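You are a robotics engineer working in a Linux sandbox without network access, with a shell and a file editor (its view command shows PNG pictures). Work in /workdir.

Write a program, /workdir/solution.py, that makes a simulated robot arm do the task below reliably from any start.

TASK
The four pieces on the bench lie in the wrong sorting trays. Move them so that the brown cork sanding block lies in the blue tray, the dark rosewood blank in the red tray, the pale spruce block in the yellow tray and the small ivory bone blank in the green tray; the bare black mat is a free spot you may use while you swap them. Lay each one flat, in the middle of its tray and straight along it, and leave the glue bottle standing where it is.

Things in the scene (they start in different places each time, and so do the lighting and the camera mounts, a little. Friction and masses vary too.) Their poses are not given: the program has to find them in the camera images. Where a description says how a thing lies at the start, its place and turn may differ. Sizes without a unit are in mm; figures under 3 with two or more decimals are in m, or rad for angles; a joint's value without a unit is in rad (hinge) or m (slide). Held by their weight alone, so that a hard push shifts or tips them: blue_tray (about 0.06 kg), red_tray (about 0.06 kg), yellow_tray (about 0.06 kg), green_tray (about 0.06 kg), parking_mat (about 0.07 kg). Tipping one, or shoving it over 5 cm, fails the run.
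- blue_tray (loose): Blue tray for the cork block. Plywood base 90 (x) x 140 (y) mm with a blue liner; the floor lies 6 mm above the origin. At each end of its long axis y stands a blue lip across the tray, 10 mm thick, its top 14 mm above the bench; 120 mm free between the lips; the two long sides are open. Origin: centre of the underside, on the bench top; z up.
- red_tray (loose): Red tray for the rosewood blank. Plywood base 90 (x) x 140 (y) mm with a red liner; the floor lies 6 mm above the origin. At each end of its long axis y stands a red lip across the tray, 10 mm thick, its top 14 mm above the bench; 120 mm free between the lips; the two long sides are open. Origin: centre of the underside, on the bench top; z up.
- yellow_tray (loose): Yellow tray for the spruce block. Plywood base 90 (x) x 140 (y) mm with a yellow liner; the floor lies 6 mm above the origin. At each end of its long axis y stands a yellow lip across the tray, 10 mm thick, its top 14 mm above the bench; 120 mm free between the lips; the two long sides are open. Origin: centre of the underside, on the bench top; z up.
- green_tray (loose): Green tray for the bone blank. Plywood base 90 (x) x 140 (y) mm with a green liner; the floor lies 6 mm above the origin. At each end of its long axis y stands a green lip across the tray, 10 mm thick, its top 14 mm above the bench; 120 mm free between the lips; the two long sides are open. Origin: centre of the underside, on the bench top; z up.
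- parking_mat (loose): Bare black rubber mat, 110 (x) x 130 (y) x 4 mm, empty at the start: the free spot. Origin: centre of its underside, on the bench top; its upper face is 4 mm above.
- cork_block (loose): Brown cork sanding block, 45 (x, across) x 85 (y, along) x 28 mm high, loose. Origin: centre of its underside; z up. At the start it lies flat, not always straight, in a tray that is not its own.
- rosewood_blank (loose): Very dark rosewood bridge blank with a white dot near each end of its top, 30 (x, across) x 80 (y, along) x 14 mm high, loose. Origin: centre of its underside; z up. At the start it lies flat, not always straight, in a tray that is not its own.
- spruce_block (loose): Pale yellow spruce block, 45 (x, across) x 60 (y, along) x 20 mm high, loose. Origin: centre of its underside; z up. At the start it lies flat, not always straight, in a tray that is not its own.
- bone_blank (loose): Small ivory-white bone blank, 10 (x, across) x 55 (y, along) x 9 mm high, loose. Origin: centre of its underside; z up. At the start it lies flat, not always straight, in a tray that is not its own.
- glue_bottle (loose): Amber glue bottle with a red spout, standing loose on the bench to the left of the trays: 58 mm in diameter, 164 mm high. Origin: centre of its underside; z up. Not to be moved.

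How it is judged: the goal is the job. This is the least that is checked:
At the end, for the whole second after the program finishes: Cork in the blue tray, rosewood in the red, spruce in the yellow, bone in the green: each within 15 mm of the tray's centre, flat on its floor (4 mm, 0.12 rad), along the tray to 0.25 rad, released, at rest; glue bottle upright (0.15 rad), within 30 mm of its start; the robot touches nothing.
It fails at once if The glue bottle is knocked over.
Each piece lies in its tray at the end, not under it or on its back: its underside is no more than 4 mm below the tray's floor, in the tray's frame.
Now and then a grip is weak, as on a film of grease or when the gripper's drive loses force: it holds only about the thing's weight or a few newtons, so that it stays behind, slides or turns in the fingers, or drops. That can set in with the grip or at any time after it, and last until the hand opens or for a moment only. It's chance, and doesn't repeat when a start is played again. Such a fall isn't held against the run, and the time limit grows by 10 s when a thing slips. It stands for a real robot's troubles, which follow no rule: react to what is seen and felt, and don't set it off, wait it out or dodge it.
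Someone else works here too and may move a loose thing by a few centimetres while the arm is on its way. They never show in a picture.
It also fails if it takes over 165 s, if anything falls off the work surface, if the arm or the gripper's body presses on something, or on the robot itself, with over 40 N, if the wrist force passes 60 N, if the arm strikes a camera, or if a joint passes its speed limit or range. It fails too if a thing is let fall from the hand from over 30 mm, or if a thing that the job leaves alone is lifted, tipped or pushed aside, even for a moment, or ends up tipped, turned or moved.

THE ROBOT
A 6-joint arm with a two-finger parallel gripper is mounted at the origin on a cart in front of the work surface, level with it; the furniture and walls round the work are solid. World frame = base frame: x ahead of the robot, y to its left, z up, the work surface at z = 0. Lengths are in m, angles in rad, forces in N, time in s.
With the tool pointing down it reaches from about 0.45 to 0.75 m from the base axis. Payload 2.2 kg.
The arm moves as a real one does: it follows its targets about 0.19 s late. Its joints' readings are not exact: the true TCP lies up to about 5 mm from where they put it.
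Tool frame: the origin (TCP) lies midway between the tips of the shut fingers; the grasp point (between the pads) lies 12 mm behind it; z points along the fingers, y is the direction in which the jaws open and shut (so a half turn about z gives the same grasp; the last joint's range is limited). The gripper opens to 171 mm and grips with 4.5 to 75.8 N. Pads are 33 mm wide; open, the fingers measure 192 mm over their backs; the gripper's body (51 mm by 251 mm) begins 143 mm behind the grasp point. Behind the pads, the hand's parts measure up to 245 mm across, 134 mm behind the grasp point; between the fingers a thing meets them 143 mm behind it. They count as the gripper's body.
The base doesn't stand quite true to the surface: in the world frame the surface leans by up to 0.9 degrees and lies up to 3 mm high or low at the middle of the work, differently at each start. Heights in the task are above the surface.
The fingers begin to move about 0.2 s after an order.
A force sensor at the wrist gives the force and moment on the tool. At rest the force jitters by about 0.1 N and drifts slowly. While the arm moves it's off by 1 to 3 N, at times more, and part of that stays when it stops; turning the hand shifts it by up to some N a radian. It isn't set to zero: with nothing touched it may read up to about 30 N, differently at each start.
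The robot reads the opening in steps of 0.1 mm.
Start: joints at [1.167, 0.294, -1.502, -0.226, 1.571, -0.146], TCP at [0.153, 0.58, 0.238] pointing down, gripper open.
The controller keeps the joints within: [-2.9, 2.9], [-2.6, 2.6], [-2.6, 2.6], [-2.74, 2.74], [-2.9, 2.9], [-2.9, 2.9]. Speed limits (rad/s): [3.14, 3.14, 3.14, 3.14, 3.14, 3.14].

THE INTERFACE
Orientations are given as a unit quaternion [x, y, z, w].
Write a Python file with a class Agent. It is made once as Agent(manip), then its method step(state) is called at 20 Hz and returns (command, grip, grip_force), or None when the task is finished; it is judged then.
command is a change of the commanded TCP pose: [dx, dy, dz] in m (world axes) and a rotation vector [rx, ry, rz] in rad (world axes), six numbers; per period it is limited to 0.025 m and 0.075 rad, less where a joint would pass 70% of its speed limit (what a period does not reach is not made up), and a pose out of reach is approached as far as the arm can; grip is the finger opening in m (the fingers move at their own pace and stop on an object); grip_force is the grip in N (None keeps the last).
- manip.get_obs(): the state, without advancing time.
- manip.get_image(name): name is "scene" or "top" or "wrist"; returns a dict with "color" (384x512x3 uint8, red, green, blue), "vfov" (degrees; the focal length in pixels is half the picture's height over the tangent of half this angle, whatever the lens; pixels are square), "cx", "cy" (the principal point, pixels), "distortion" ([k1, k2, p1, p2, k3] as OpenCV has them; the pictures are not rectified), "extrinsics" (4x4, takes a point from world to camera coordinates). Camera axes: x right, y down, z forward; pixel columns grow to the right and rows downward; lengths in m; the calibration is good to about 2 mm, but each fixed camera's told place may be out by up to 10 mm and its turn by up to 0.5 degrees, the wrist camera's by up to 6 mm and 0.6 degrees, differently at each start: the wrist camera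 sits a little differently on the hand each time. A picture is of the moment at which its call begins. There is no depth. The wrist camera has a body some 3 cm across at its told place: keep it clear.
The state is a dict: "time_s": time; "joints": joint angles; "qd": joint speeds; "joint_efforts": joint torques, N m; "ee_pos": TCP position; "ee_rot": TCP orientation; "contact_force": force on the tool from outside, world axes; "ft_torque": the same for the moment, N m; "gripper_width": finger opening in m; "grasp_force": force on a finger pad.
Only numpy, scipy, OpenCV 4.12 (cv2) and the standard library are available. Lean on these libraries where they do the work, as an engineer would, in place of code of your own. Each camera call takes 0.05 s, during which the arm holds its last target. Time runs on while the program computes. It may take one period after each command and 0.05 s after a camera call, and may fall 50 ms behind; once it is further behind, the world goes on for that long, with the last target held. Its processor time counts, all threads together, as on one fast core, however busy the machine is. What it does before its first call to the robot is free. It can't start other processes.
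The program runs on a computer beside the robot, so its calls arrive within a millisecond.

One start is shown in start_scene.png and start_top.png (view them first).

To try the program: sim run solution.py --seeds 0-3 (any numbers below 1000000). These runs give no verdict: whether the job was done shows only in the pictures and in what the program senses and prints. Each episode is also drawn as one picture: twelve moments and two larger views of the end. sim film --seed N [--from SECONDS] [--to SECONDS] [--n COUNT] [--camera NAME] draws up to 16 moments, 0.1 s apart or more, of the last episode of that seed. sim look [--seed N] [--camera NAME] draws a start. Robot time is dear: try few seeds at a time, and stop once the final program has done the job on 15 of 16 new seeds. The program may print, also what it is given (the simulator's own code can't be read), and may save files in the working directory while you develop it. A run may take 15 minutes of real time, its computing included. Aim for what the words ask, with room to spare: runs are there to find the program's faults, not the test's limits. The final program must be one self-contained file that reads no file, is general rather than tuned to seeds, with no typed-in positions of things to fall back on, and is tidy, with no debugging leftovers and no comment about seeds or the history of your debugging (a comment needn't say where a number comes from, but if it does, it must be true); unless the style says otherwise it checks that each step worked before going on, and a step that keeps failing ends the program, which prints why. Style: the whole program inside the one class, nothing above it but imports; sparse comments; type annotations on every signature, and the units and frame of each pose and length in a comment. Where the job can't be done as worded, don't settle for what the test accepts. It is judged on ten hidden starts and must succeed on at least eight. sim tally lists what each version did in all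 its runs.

View /workdir/start_scene.png

View /workdir/start_top.png

```bash
cd /workdir; ls -la; sim --help; sim run --help; sim look --help; sim film --help; nproc; python3 -V
```

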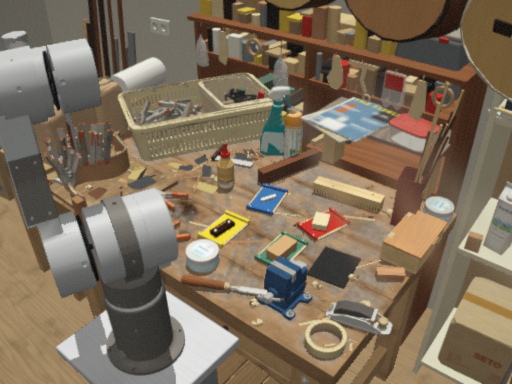

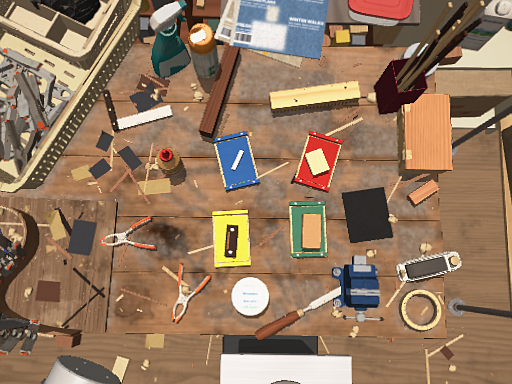

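```text
total 676
drwxr-xr-x  3 agent agent   4096 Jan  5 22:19 .
drwxr-xr-x 23 root  root    4096 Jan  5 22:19 ..
drwxr-xr-x  2 agent agent   4096 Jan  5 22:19 pics
-rw-r--r--  1 agent agent 339880 Jan  1  1970 start_scene.png
-rw-r--r--  1 agent agent 336729 Jan  1  1970 start_top.png
usage: sim [-h] {run,look,film,tally} ...

positional arguments:
  {run,look,film,tally}

options:
  -h, --help            show this help message and exit
usage: sim run [-h] [--seeds SEEDS] [--film] program

positional arguments:
  program

options:
  -h, --help     show this help message and exit
  --seeds SEEDS
  --film
usage: sim look [-h] [--seed SEED] [--camera CAMERA]

options:
  -h, --help       show this help message and exit
  --seed SEED
  --camera CAMERA
usage: sim film [-h] [--seed SEED] [--from START] [--to STOP] [--n N]
                [--camera CAMERA]

options:
  -h, --help       show this help message and exit
  --seed SEED
  --from START
  --to STOP
  --n N
  --camera CAMERA
4
Python 3.13.15
```

```bash
cd /workdir; for s in 1 2 3 4 5 6; do sim look --seed $s --camera top; done; sim look --seed 1 --camera wrist; ls pics
mkdir -p dev; cat > dev/probe.py <<'E'
import numpy as np, cv2, pickle
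class Agent:
    def __init__(s,m): s.m=m
    def step(s,st):
        np.set_printoptions(precision=4,suppress=True)
        print(st)
        for n in ['scene','top','wrist']:
            im=s.m.get_image(n)
            print(n,{k:v for k,v in im.items() if k!='color'}, np.linalg.inv(im['extrinsics']))
        return None
E
sim run dev/probe.py --seeds 0
```

```text
picture: /workdir/pics/look_1.png
picture: /workdir/pics/look_2.png
picture: /workdir/pics/look_3.png
picture: /workdir/pics/look_4.png
picture: /workdir/pics/look_5.png
picture: /workdir/pics/look_6.png
picture: /workdir/pics/look_7.png
look_1.png
look_2.png
look_3.png
look_4.png
look_5.png
look_6.png
look_7.png
seed 0: ran (1.45 s)
  peaks (forces smoothed over 0.04 s; joint_speed as a share of its limit): {'wrist_N': 0.09, 'joint_speed': 0.0}
  printed:
    {'time_s': 0.0, 'joints': array([ 1.1667,  0.3022, -1.5024, -0.2203,  1.5709, -0.1463]), 'qd': array([-0.0009, -0.0007, -0.0027, -0.0018, -0.0042,  0.0001]), 'joint_efforts': array([ -0.0743, -44.0118,  30.2459,  -6.2346,  -0.0455,   0.0022]), 'ee_pos': array([0.152 , 0.5779, 0.2325]), 'ee_rot': array([ 0.7921,  0.6103, -0.0059,  0.0032]), 'contact_force': array([  4.7587,   9.0076, -15.0788]), 'ft_torque': array([ 0.2414, -0.293 , -0.0975]), 'grasp_force': 0.0, 'gripper_width': 0.17138699999999998}
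    scene {'vfov': 42.573824445554735, 'cx': 256.5461517106278, 'cy': 203.16483600662394, 'distortion': array([-0.1451,  0.    ,  0.    ,  0.    ,  0.    ]), 'extrinsics': array([[ 0.5981, -0.8005, -0.0374, -0.2536],
           [-0.4799, -0.3204, -0.8167,  0.3191],
           [ 0.6418,  0.5065, -0.5758,  1.119 ],
           [ 0.    ,  0.    ,  0.    ,  1.    ]])} [[ 0.5981 -0.4799  0.6418 -0.4133]
     [-0.8005 -0.3204  0.5065 -0.6675]
     [-0.0374 -0.8167 -0.5758  0.8955]
     [ 0.      0.      0.      1.    ]]
    top {'vfov': 39.67050397060425, 'cx': 246.06952522715608, 'cy': 192.54780880816378, 'distortion': array([0.0736, 0.    , 0.    , 0.    , 0.    ]), 'extrinsics': array([[-0.0002, -1.    , -0.0065,  0.115 ],
           [-0.9879,  0.0012, -0.155 ,  0.5658],
           [ 0.155 ,  0.0064, -0.9879,  1.2693],
           [ 0.    ,  0.    ,  0.    ,  1.    ]])} [[-0.0002 -0.9879  0.155   0.3623]
     [-1.      0.0012  0.0064  0.1062]
     [-0.0065 -0.155  -0.9879  1.3423]
     [ 0.      0.      0.      1.    ]]
    wrist {'vfov': 55.32098227614245, 'cx': 258.31803647043034, 'cy': 189.89465059651025, 'distortion': array([-0.038,  0.   ,  0.   ,  0.   ,  0.   ]), 'extrinsics': array([[ 0.9668, -0.2556, -0.0014,  0.0068],
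           [-0.2503, -0.9477,  0.198 ,  0.5588],
           [-0.0519, -0.1911, -0.9802,  0.5926],
           [ 0.    ,  0.    ,  0.    ,  1.    ]])} [[ 0.9668 -0.2503 -0.0519  0.1641]
     [-0.2556 -0.9477 -0.1911  0.6445]
     [-0.0014  0.198  -0.9802  0.4702]
     [ 0.      0.      0.      1.    ]]
1 run
```

```bash
cd /workdir; python3 -c "
import cv2,numpy as np
I=[cv2.imread(f'pics/look_{i}.png') for i in range(1,8)]
print([i.shape for i in I])
cv2.imwrite('dev/a.png',np.vstack([np.hstack(I[:3]),np.hstack(I[3:6])]))"
```

View /workdir/dev/a.png

View /workdir/pics/look_7.png

```text
[(384, 512, 3), (384, 512, 3), (384, 512, 3), (384, 512, 3), (384, 512, 3), (384, 512, 3), (384, 512, 3)]
```

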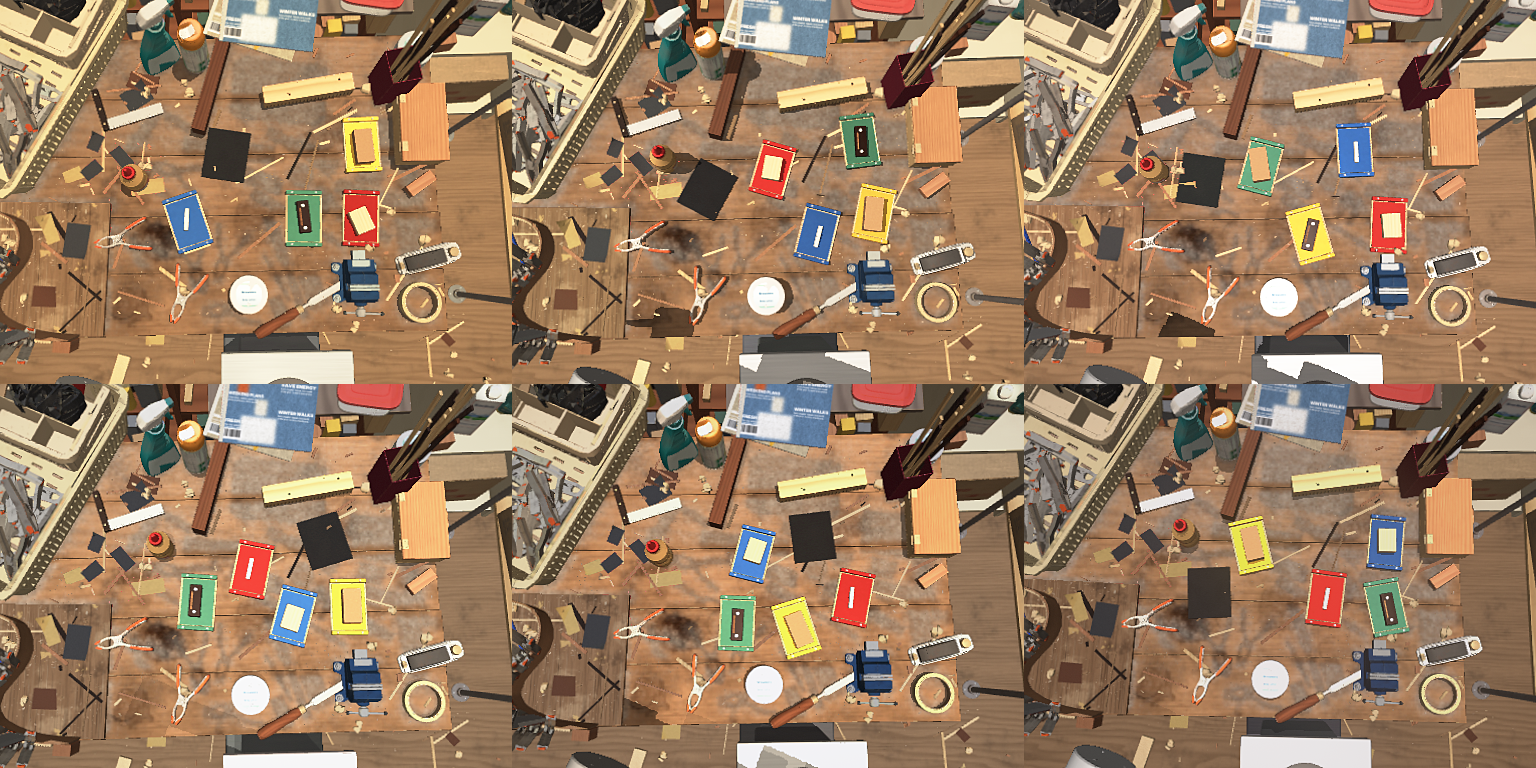

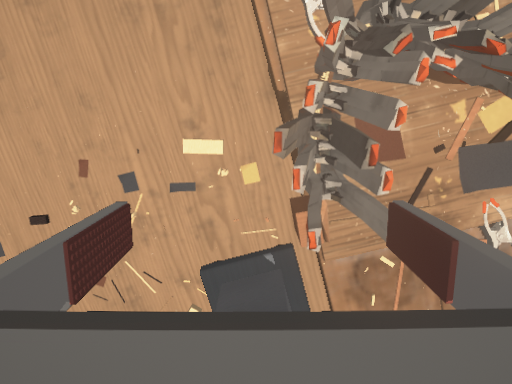

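```bash
cd /workdir; mkdir -p dev/top; time (for s in $(seq 0 39); do p=$(sim look --seed $s --camera top | awk '{print $2}'); mv $p dev/top/$s.png; done)
python3 -c "
import cv2,numpy as np
I=[cv2.imread(f'dev/top/{i}.png')[95:290,100:420] for i in range(10,40)]
cv2.imwrite('dev/a.png',np.vstack([np.hstack(I[k*5:k*5+5]) for k in range(6)]))"
```

View /workdir/dev/a.png

```text

real	1m7.856s
user	0m0.956s
sys	0m0.265s
```

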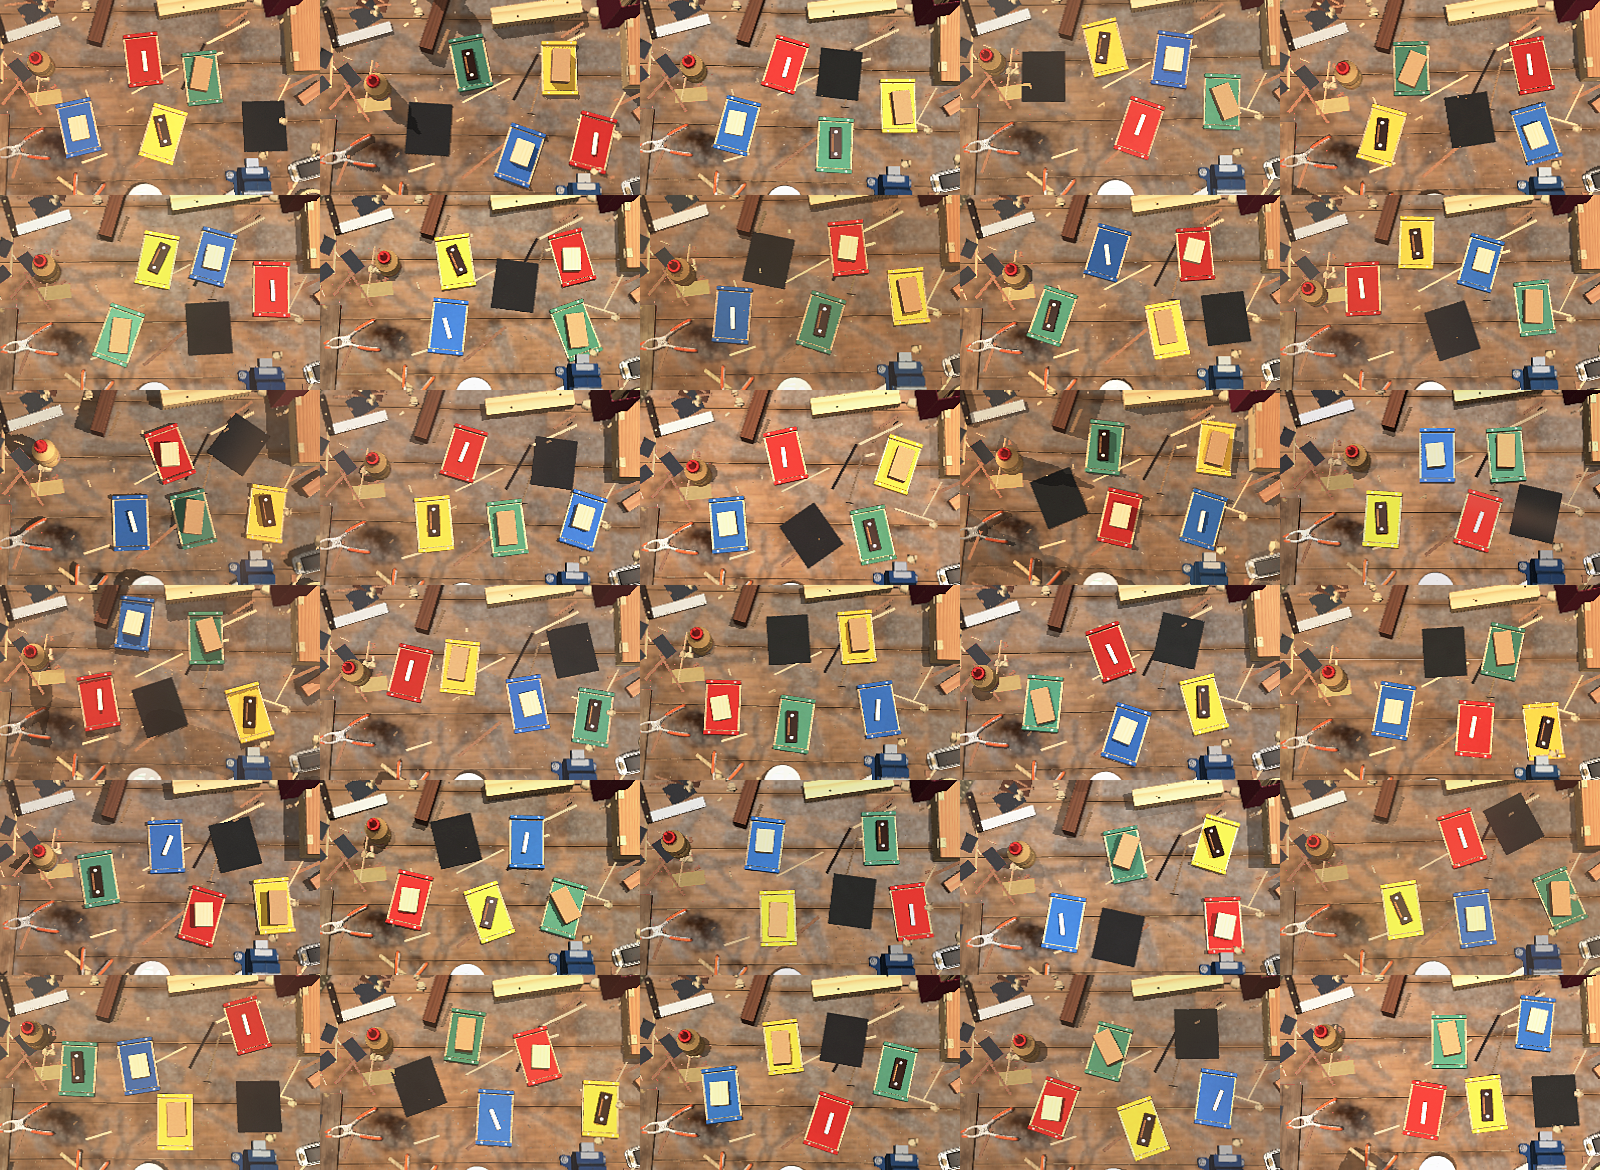

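```bash
cd /workdir; mkdir -p dev/data; cat > dev/probe.py <<'E'
import numpy as np, cv2, pickle
from scipy.spatial.transform import Rotation as R
def proj(im,P):
    E=im['extrinsics'];c=P@E[:3,:3].T+E[:3,3];n=c[...,:2]/c[...,2:]
    f=192/np.tan(np.radians(im['vfov'])/2);r=(n**2).sum(-1,keepdims=True)
    return n*(1+im['distortion'][0]*r)*f+[im['cx'],im['cy']]
class Agent:
    def __init__(s,m): s.m=m;s.g=s.run();s.grip=.171;s.log=[];s.ims=[];s.f=20
    def step(s,st):
        s.st=st;s.log.append((dict(st),getattr(s,'p',np.zeros(3)).copy()))
        c=next(s.g,None)
        if c is None:
            pickle.dump((s.log,s.ims),open('dev/data/p%d.pkl'%int(s.ims[0][1]['cx']*100),'wb'));return None
        return c,s.grip,s.f
    def snap(s,tag,n='wrist'): s.ims.append((tag,s.m.get_image(n),dict(s.st)))
    def wait(s,n):
        for i in range(n): yield np.zeros(6)
    def move(s,p,yaw,T):
        r1=R.from_euler('xz',[np.pi,yaw]);dv=(r1*s.r.inv()).as_rotvec();dp=np.array(p)-s.p
        u=np.linspace(0,1,int(T*20)+1);u=np.diff(3*u*u-2*u**3)
        for d in u:
            s.p=s.p+dp*d;yield np.r_[dp*d,dv*d]
        s.r=r1
    def run(s):
        np.set_printoptions(precision=4,suppress=True)
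        s.p=s.st['ee_pos'].copy();s.r=R.from_quat(s.st['ee_rot'])
        s.snap('top','top');im=s.ims[0][1];s.snap('scene','scene')
        X,Y=np.meshgrid(np.arange(.4,.82,.002),np.arange(-.32,.32,.002))
        uv=proj(im,np.dstack([X,Y,X*0+.006])).astype('f4')
        h,sa,v=cv2.split(cv2.cvtColor(cv2.remap(im['color'],uv,None,1),cv2.COLOR_RGB2HSV))
        M={'blue':(h>98)&(h<118)&(sa>90)&(v>110),'red':((h<5)|(h>172))&(sa>150)&(v>120),'yellow':(h>23)&(h<36)&(sa>140)&(v>150),'green':(h>50)&(h<90)&(sa>50)}
        T=[]
        for k,m in M.items():
            m=cv2.morphologyEx(m.astype('u1'),cv2.MORPH_CLOSE,np.ones((3,3)))
            c=max(cv2.findContours(m,0,2)[0],key=cv2.contourArea);(a,b),(w,l),an=cv2.minAreaRect(c)
            if l>w: an-=90
            T.append((-.32+b*.002,.4+a*.002,np.radians(an),k));print(T[-1],w,l)
        T.sort(reverse=True)
        yield from s.move([.42,.38,.3],.7,1.5)
        s.grip=0
        yield from s.move([.56,0,.28],0,1.5)
        yield from s.wait(10);s.snap('over');print(s.p,s.st['ee_pos'],s.st['ee_rot'])
        s.grip=.075
        for y,x,a,k in T:
            yield from s.move([x,y,.10],a,1.2);yield from s.wait(8);s.snap(k);print(s.p,s.st['ee_pos'],(R.from_quat(s.st['ee_rot'])*s.r.inv()).as_rotvec())
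        yield from s.move([x,y,.025],a,1);yield from s.wait(8);s.snap('low');s.snap('scene','scene')
        f0=s.st['contact_force'].copy()
        while s.st['contact_force'][2]-f0[2]<4 and s.p[2]>-.01:
            s.p[2]-=.0006;yield np.array([0,0,-.0006,0,0,0])
            if s.p[2]<.012:print(round(s.p[2],4),s.st['ee_pos'],s.st['contact_force']-f0)
        dz=s.st['ee_pos'][2]-s.p[2]+.002
        s.p[2]+=.005;yield np.array([0,0,.005,0,0,0])
        for i in range(10):
            print(round(s.p[2],4),s.st['ee_pos'],s.st['contact_force']-f0);yield np.zeros(6)
        s.snap('down');s.grip=0
        for i in range(24):
            print(s.st['gripper_width'],s.st['grasp_force'],s.st['contact_force']-f0);yield np.zeros(6)
        s.snap('grip')
        yield from s.move([x,y,.07],a,1)
        y,x,a,k=T[-2]
        yield from s.move([x,y,.07],a,1.2);yield from s.wait(8);s.snap('carry')
E
sim run dev/probe.py --seeds 19
```

```text
seed 19: ran (19.9 s)
  peaks (forces smoothed over 0.04 s; joint_speed as a share of its limit): {'wrist_N': 10.26, 'joint_speed': 0.25}
  printed:
    (-0.035107055664062525, 0.6453436584472656, np.float64(-0.30195106860594706), 'blue') 44.263214111328125 70.0103759765625
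    (0.27201702880859374, 0.5825533294677735, np.float64(0.030759525154577413), 'red') 70.15142059326172 44.071449279785156
    (0.13198297119140623, 0.7023684692382812, np.float64(-0.04612102323215576), 'yellow') 43.09259796142578 69.58746337890625
    (-0.1669647216796875, 0.5244588317871094, np.float64(0.07677188517247413), 'green') 70.17730712890625 44.40727615356445
    [0.56 0.   0.28] [0.5619 0.006  0.2864] [1.     0.0007 0.0078 0.0011]
    [0.5826 0.272  0.1   ] [0.5852 0.2764 0.1074] [-0.0014 -0.0167 -0.0007]
    [0.7024 0.132  0.1   ] [0.7041 0.1379 0.1064] [-0.003  -0.0154  0.001 ]
    [ 0.6453 -0.0351  0.1   ] [ 0.6477 -0.029   0.1062] [-0.0065 -0.014   0.0015]
    [ 0.5245 -0.167   0.1   ] [ 0.5271 -0.1615  0.1066] [-0.0015 -0.0162 -0.0001]
    0.0118 [ 0.5266 -0.1618  0.0202] [ 0.3374  0.4929 -2.3371]
    0.0112 [ 0.5266 -0.1618  0.0196] [ 0.3069  0.3765 -2.2086]
    0.0106 [ 0.5266 -0.1618  0.019 ] [ 0.7449  0.3516 -2.3546]
    0.01 [ 0.5266 -0.1618  0.0184] [ 0.5038  0.4659 -2.0892]
    0.0094 [ 0.5266 -0.1618  0.0178] [ 0.1936  0.5223 -2.4429]
    0.0088 [ 0.5266 -0.1618  0.0172] [ 0.4255  0.6535 -2.5102]
    0.0082 [ 0.5266 -0.1618  0.0166] [ 0.5199  0.3113 -2.3972]
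    0.0076 [ 0.5266 -0.1618  0.016 ] [ 0.943   0.3751 -2.2638]
    0.007 [ 0.5266 -0.1618  0.0154] [ 0.7508  0.3338 -1.9589]
    0.0064 [ 0.5266 -0.1618  0.0148] [ 0.5172  0.6908 -2.1329]
    0.0058 [ 0.5266 -0.1618  0.0142] [ 0.534  0.356 -2.379]
    0.0052 [ 0.5266 -0.1618  0.0136] [ 0.2956  0.2843 -2.4054]
    0.0046 [ 0.5266 -0.1618  0.013 ] [ 0.8751  0.1862 -2.2466]
    0.004 [ 0.5266 -0.1618  0.0124] [ 0.5904  0.2615 -2.3201]
    0.0034 [ 0.5266 -0.1618  0.0118] [ 0.3018  0.2605 -2.5849]
    0.0028 [ 0.5266 -0.1618  0.0112] [-0.0979  0.1477 -2.8428]
    0.0022 [ 0.5266 -0.1618  0.0106] [ 0.3861  0.1545 -2.4886]
    0.0016 [ 0.5266 -0.1618  0.01  ] [ 0.214   0.1743 -2.3065]
    0.001 [ 0.5266 -0.1618  0.0094] [ 0.0253  0.3958 -2.439 ]
    0.0004 [ 0.5266 -0.1618  0.0088] [ 0.0707  0.4204 -2.5714]
    -0.0002 [ 0.5266 -0.1618  0.0082] [ 0.7495  0.5012 -2.2855]
    -0.0008 [ 0.5266 -0.1618  0.0076] [ 0.1758  0.3936 -2.286 ]
    -0.0014 [ 0.5266 -0.1618  0.007 ] [ 0.3311  0.8254 -2.3033]
    -0.002 [ 0.5266 -0.1618  0.0064] [ 0.5464  0.1538 -2.4009]
    -0.0026 [ 0.527  -0.1621  0.0063] [-0.2086  0.6198  0.2001]
    -0.0032 [ 0.5275 -0.1625  0.0062] [-1.3222  1.6974  4.301 ]
    0.0018 [ 0.5279 -0.1628  0.0062] [-1.4094  1.9352  7.7887]
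    0.0018 [ 0.528  -0.1629  0.0062] [-0.1507  0.8883  4.9134]
    0.0018 [ 0.5277 -0.1628  0.0062] [ 2.0022 -0.2977  1.138 ]
    0.0018 [ 0.5269 -0.1623  0.0063] [ 0.9144 -0.1699 -0.9843]
    0.0018 [ 0.5264 -0.1618  0.0064] [ 0.5048  0.52   -2.2983]
    0.0018 [ 0.5261 -0.1618  0.0066] [ 0.5424  0.2274 -2.1841]
    0.0018 [ 0.5262 -0.1618  0.0071] [ 0.5552  0.1373 -2.0626]
    0.0018 [ 0.5264 -0.1618  0.0074] [ 0.5391  0.3931 -2.1829]
    0.0018 [ 0.5263 -0.1618  0.0075] [ 0.3123  0.2046 -2.5756]
    0.0018 [ 0.5263 -0.1618  0.0076] [ 0.4829  0.2377 -2.6548]
    0.07506 0.0 [ 0.1794  0.2673 -2.5656]
    0.07506 0.0 [ 0.1273  0.1761 -2.5546]
    0.07506 0.0 [ 0.2153 -0.0773 -2.788 ]
    0.07506 0.0 [ 0.216   0.2415 -2.4654]
    0.07506 0.0 [ 0.468   0.1703 -2.6358]
    0.07228 0.041966508733821684 [ 0.2024  0.3179 -2.6302]
    0.067137 0.040037428050254675 [ 0.3344 -0.1793 -2.4965]
    0.06129899999999999 0.04016729537397623 [ 0.3652  0.1679 -2.8139]
    0.055043999999999996 0.04701622878201306 [ 0.7563  0.0209 -2.7602]
    0.048789 0.04938476253300905 [ 0.5035  0.0165 -2.6986]
    0.044758 19.996698796749115 [ 0.5612  0.2621 -2.8026]
    0.044758 19.98904377222061 [ 0.4423  0.2564 -2.6093]
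    0.044758 19.989044666290283 [ 0.4095  0.344  -2.8385]
    0.044758 19.9895042181015 [ 0.6729  0.0411 -2.5671]
    0.044758 19.98930037021637 [ 0.5468  0.0596 -2.5096]
    0.044758 19.989220798015594 [ 0.7217  0.0244 -2.6734]
    0.044758 19.98928874731064 [ 0.4627  0.317  -2.3149]
    0.044758 19.98892217874527 [ 0.7677  0.0683 -2.4643]
    0.044758 19.98907506465912 [ 0.6598 -0.145  -2.9213]
    0.044758 19.989105463027954 [ 0.6367  0.0482 -2.6233]
    0.044758 19.989319145679474 [ 0.542  -0.0674 -2.687 ]
    0.044758 19.989315569400787 [ 0.6871 -0.0094 -2.6178]
    0.044758 19.989155530929565 [ 0.6065  0.247  -2.7099]
    0.044758 19.988913238048553 [ 0.6264  0.1608 -2.5598]
seed 19 drawn, picture: /workdir/pics/film_2_19.png
1 run
```

```bash
cd /workdir; python3 -c "
import cv2,numpy as np,pickle,glob
log,ims=pickle.load(open(glob.glob('dev/data/p*')[0],'rb'))
I=[i[1]['color'][...,::-1] for i in ims[2:] if i[0]!='down'];print([i[0] for i in ims])
cv2.imwrite('dev/a.png',np.vstack([np.hstack(I[k*3:k*3+3]) for k in range(3)]))
from scipy.spatial.transform import Rotation as R
np.set_printoptions(precision=4,suppress=True)
for t,im,st in ims[2:]:
  T=np.eye(4);T[:3,:3]=R.from_quat(st['ee_rot']).as_matrix();T[:3,3]=st['ee_pos']
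  C=np.linalg.inv(im['extrinsics']@T);print(t,C[:3,3],R.from_matrix(C[:3,:3]).as_rotvec(),st['joints'])
"
```

View /workdir/dev/a.png

View /workdir/pics/film_2_19.png

```text
['top', 'scene', 'over', 'red', 'yellow', 'blue', 'green', 'low', 'scene', 'down', 'grip', 'carry']
over [ 0.0643 -0.0058 -0.2385] [-0.1466 -0.1456  1.5666] [-0.1457  0.1343 -1.5432 -0.1224  1.5709 -0.1472]
red [ 0.0643 -0.0058 -0.2385] [-0.1466 -0.1456  1.5666] [ 0.3088  0.5902 -1.5681 -0.603   1.5644  0.2787]
yellow [ 0.0643 -0.0058 -0.2385] [-0.1466 -0.1456  1.5666] [ 0.073   0.7923 -1.2081 -0.4447  1.5667  0.1181]
blue [ 0.0643 -0.0058 -0.2385] [-0.1466 -0.1456  1.5666] [-0.1781  0.5955 -1.5634 -0.603   1.5669  0.1223]
green [ 0.0643 -0.0058 -0.2385] [-0.1466 -0.1456  1.5666] [-0.46    0.3427 -1.9735 -0.7605  1.5766 -0.5366]
low [ 0.0643 -0.0058 -0.2385] [-0.1466 -0.1456  1.5666] [-0.461   0.5432 -2.032  -1.0212  1.5764 -0.5378]
scene [-0.9659  0.4344 -0.8812] [0.8849 0.4479 0.8928] [-0.461   0.5432 -2.032  -1.0212  1.5764 -0.5378]
down [ 0.0643 -0.0058 -0.2385] [-0.1466 -0.1456  1.5666] [-0.461   0.617  -2.0372 -1.0972  1.5765 -0.5378]
grip [ 0.0643 -0.0058 -0.2385] [-0.1466 -0.1456  1.5666] [-0.461   0.6162 -2.0372 -1.0968  1.5768 -0.5378]
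carry [ 0.0643 -0.0058 -0.2385] [-0.1466 -0.1456  1.5666] [-0.1804  0.6503 -1.5945 -0.6886  1.5667  0.1211]
```

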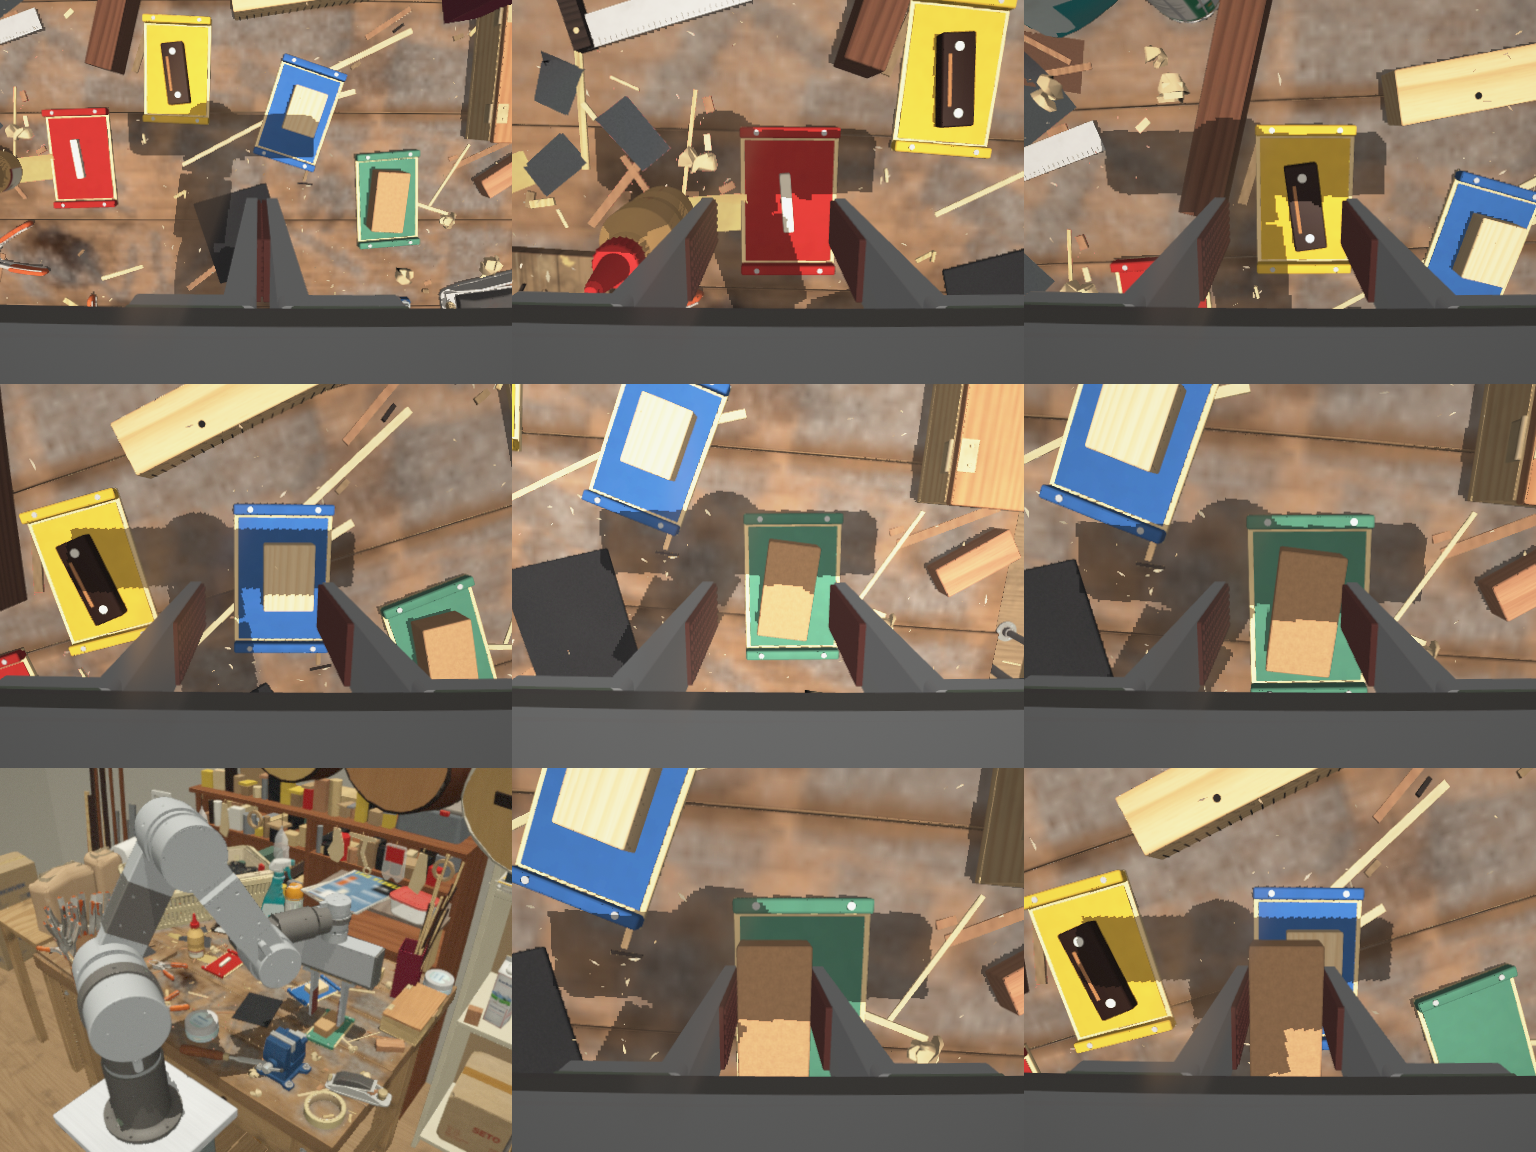

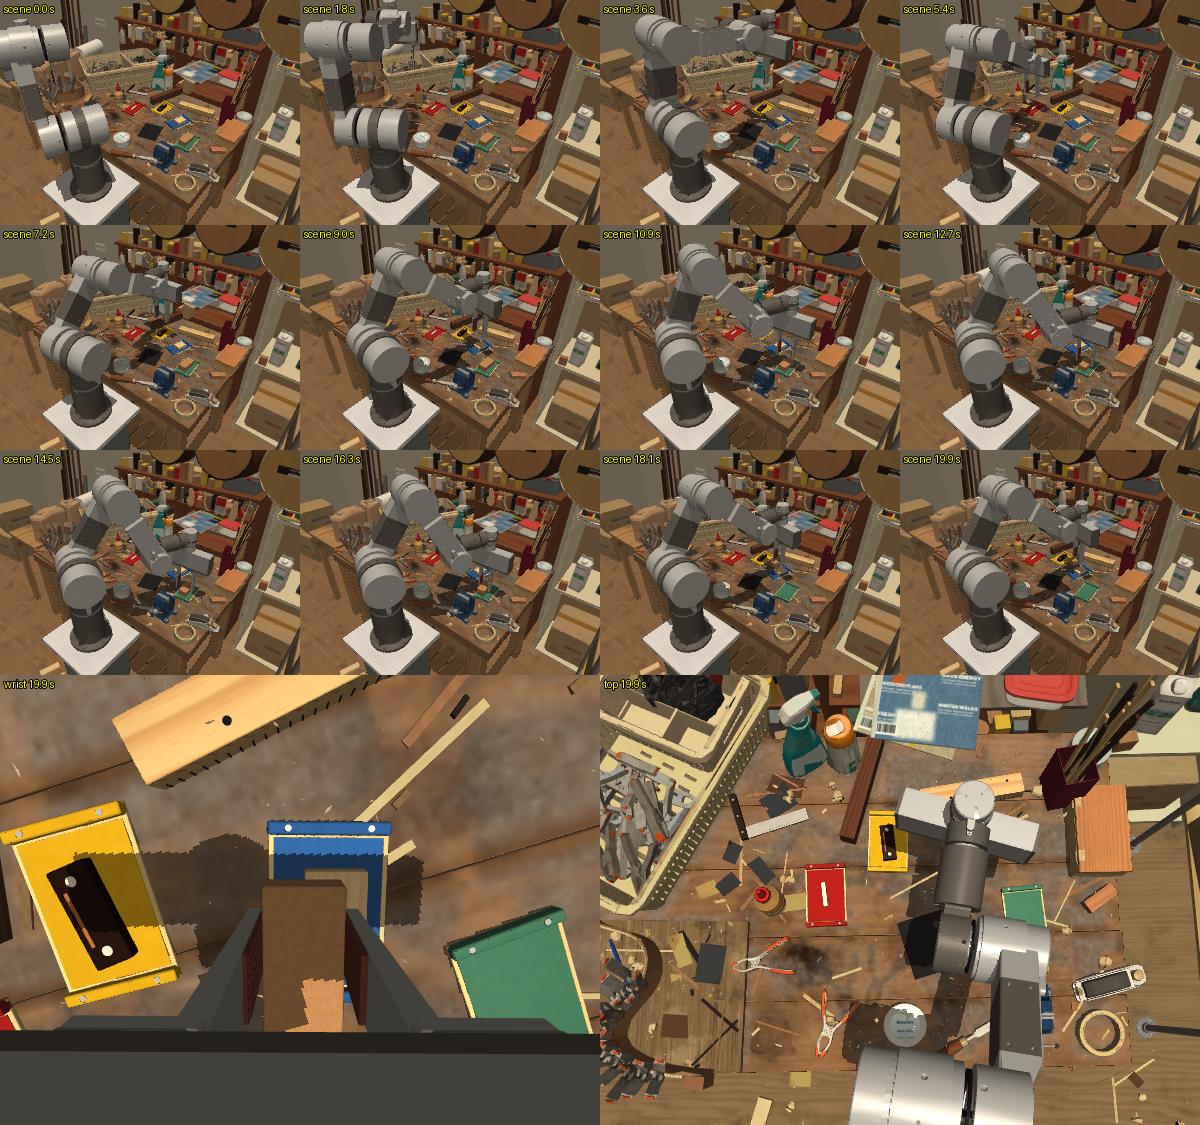

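```bash
cd /workdir; cat > dev/z.py <<'E'
import cv2,numpy as np,pickle,glob
log,ims=pickle.load(open(glob.glob('dev/data/p*')[0],'rb'))
I=[cv2.resize(i[1]['color'][110:290,215:345],None,fx=3,fy=3,interpolation=cv2.INTER_CUBIC) for i in ims[3:7]]
A=np.hstack(I);f=A.astype('f4')+4;C=(f/f.sum(2,keepdims=True)*400).clip(0,255).astype('u1')
cv2.imwrite('dev/a.png',np.vstack([A,C])[...,::-1])
for i in ims[3:7]:
    c=i[1]['color'][125:275,232:330].reshape(-1,3).astype('f4')
    _,l,k=cv2.kmeans(c,8,None,(3,30,.1),3,2)
    print(i[0]);
    for j in np.argsort(-np.bincount(l.ravel())):print('  ',(l==j).sum(),k[j].round(),cv2.cvtColor(k[j][None,None].astype('u1'),cv2.COLOR_RGB2HSV)[0,0])
E
python3 dev/z.py
```

View /workdir/dev/a.png

```text
red
   8405 [121.  39.  36.] [  1 181 120]
   2904 [225.  64.  58.] [  1 190 224]
   930 [65. 36. 33.] [  3 124  64]
   740 [113.  80.  65.] [  9 109 112]
   676 [180. 155. 125.] [ 17  79 180]
   620 [149. 121.  94.] [ 15  96 149]
   308 [245. 245. 242.] [ 30   3 244]
   117 [236. 221. 180.] [ 22  61 235]
yellow
   5731 [150. 119.  45.] [ 21 178 149]
   3082 [244. 225.  81.] [ 26 170 244]
   1871 [94. 74. 58.] [14 99 93]
   1856 [44. 31. 28.] [ 5 99 44]
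   769 [168. 145. 107.] [ 18  94 168]
   594 [147. 123.  85.] [ 19 107 146]
   562 [208. 164.  69.] [ 21 172 208]
   235 [240. 235. 201.] [ 25  41 240]
blue
   4488 [ 77. 131. 203.] [107 158 202]
   3498 [ 45.  70. 105.] [108 147 104]
   3366 [163. 139. 107.] [ 17  89 163]
   1238 [241. 234. 194.] [ 26  50 240]
   767 [93. 84. 78.] [13 39 92]
   687 [56. 36. 33.] [  3 102  55]
   454 [134. 119. 100.] [ 16  65 134]
   202 [169. 177. 189.] [110  27 189]
green
   3736 [ 75. 109.  89.] [ 73  82 109]
   2862 [130. 203. 162.] [ 73  93 203]
   2749 [244. 220. 156.] [ 22  91 243]
   2537 [155. 122.  89.] [ 15 110 155]
   872 [192. 165. 126.] [ 18  87 191]
   828 [65. 49. 44.] [ 7 82 65]
   710 [110.  98.  79.] [ 18  72 110]
   406 [245. 245. 223.] [ 31  23 245]
```

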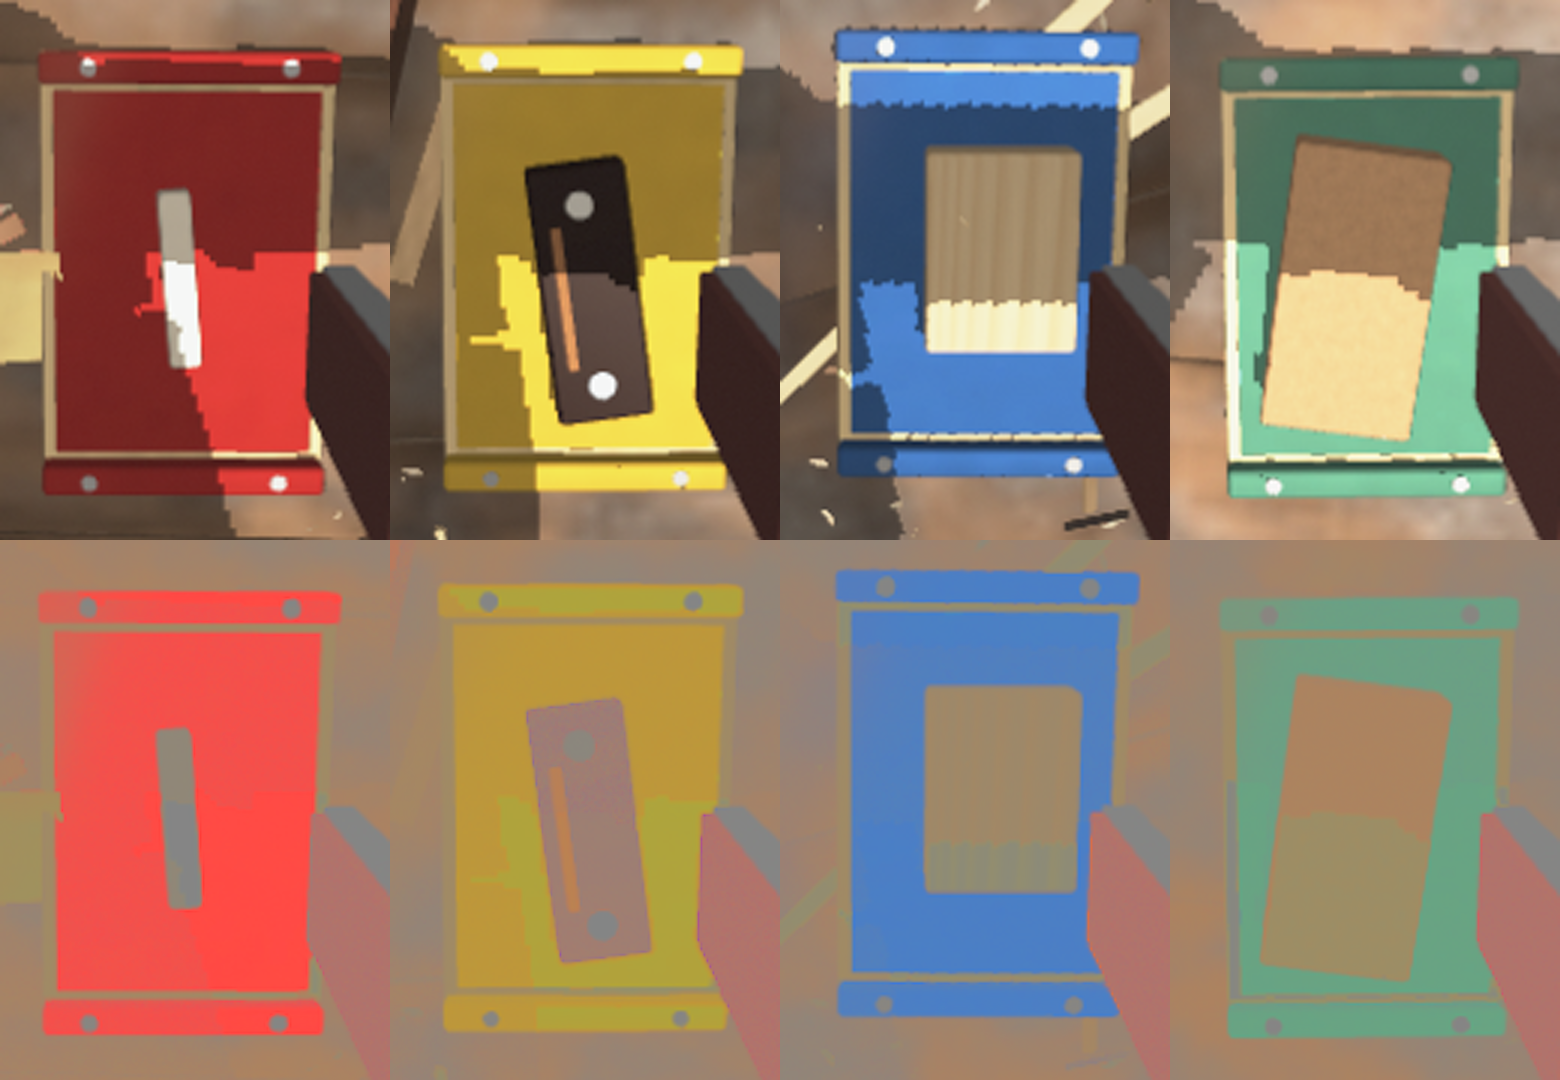

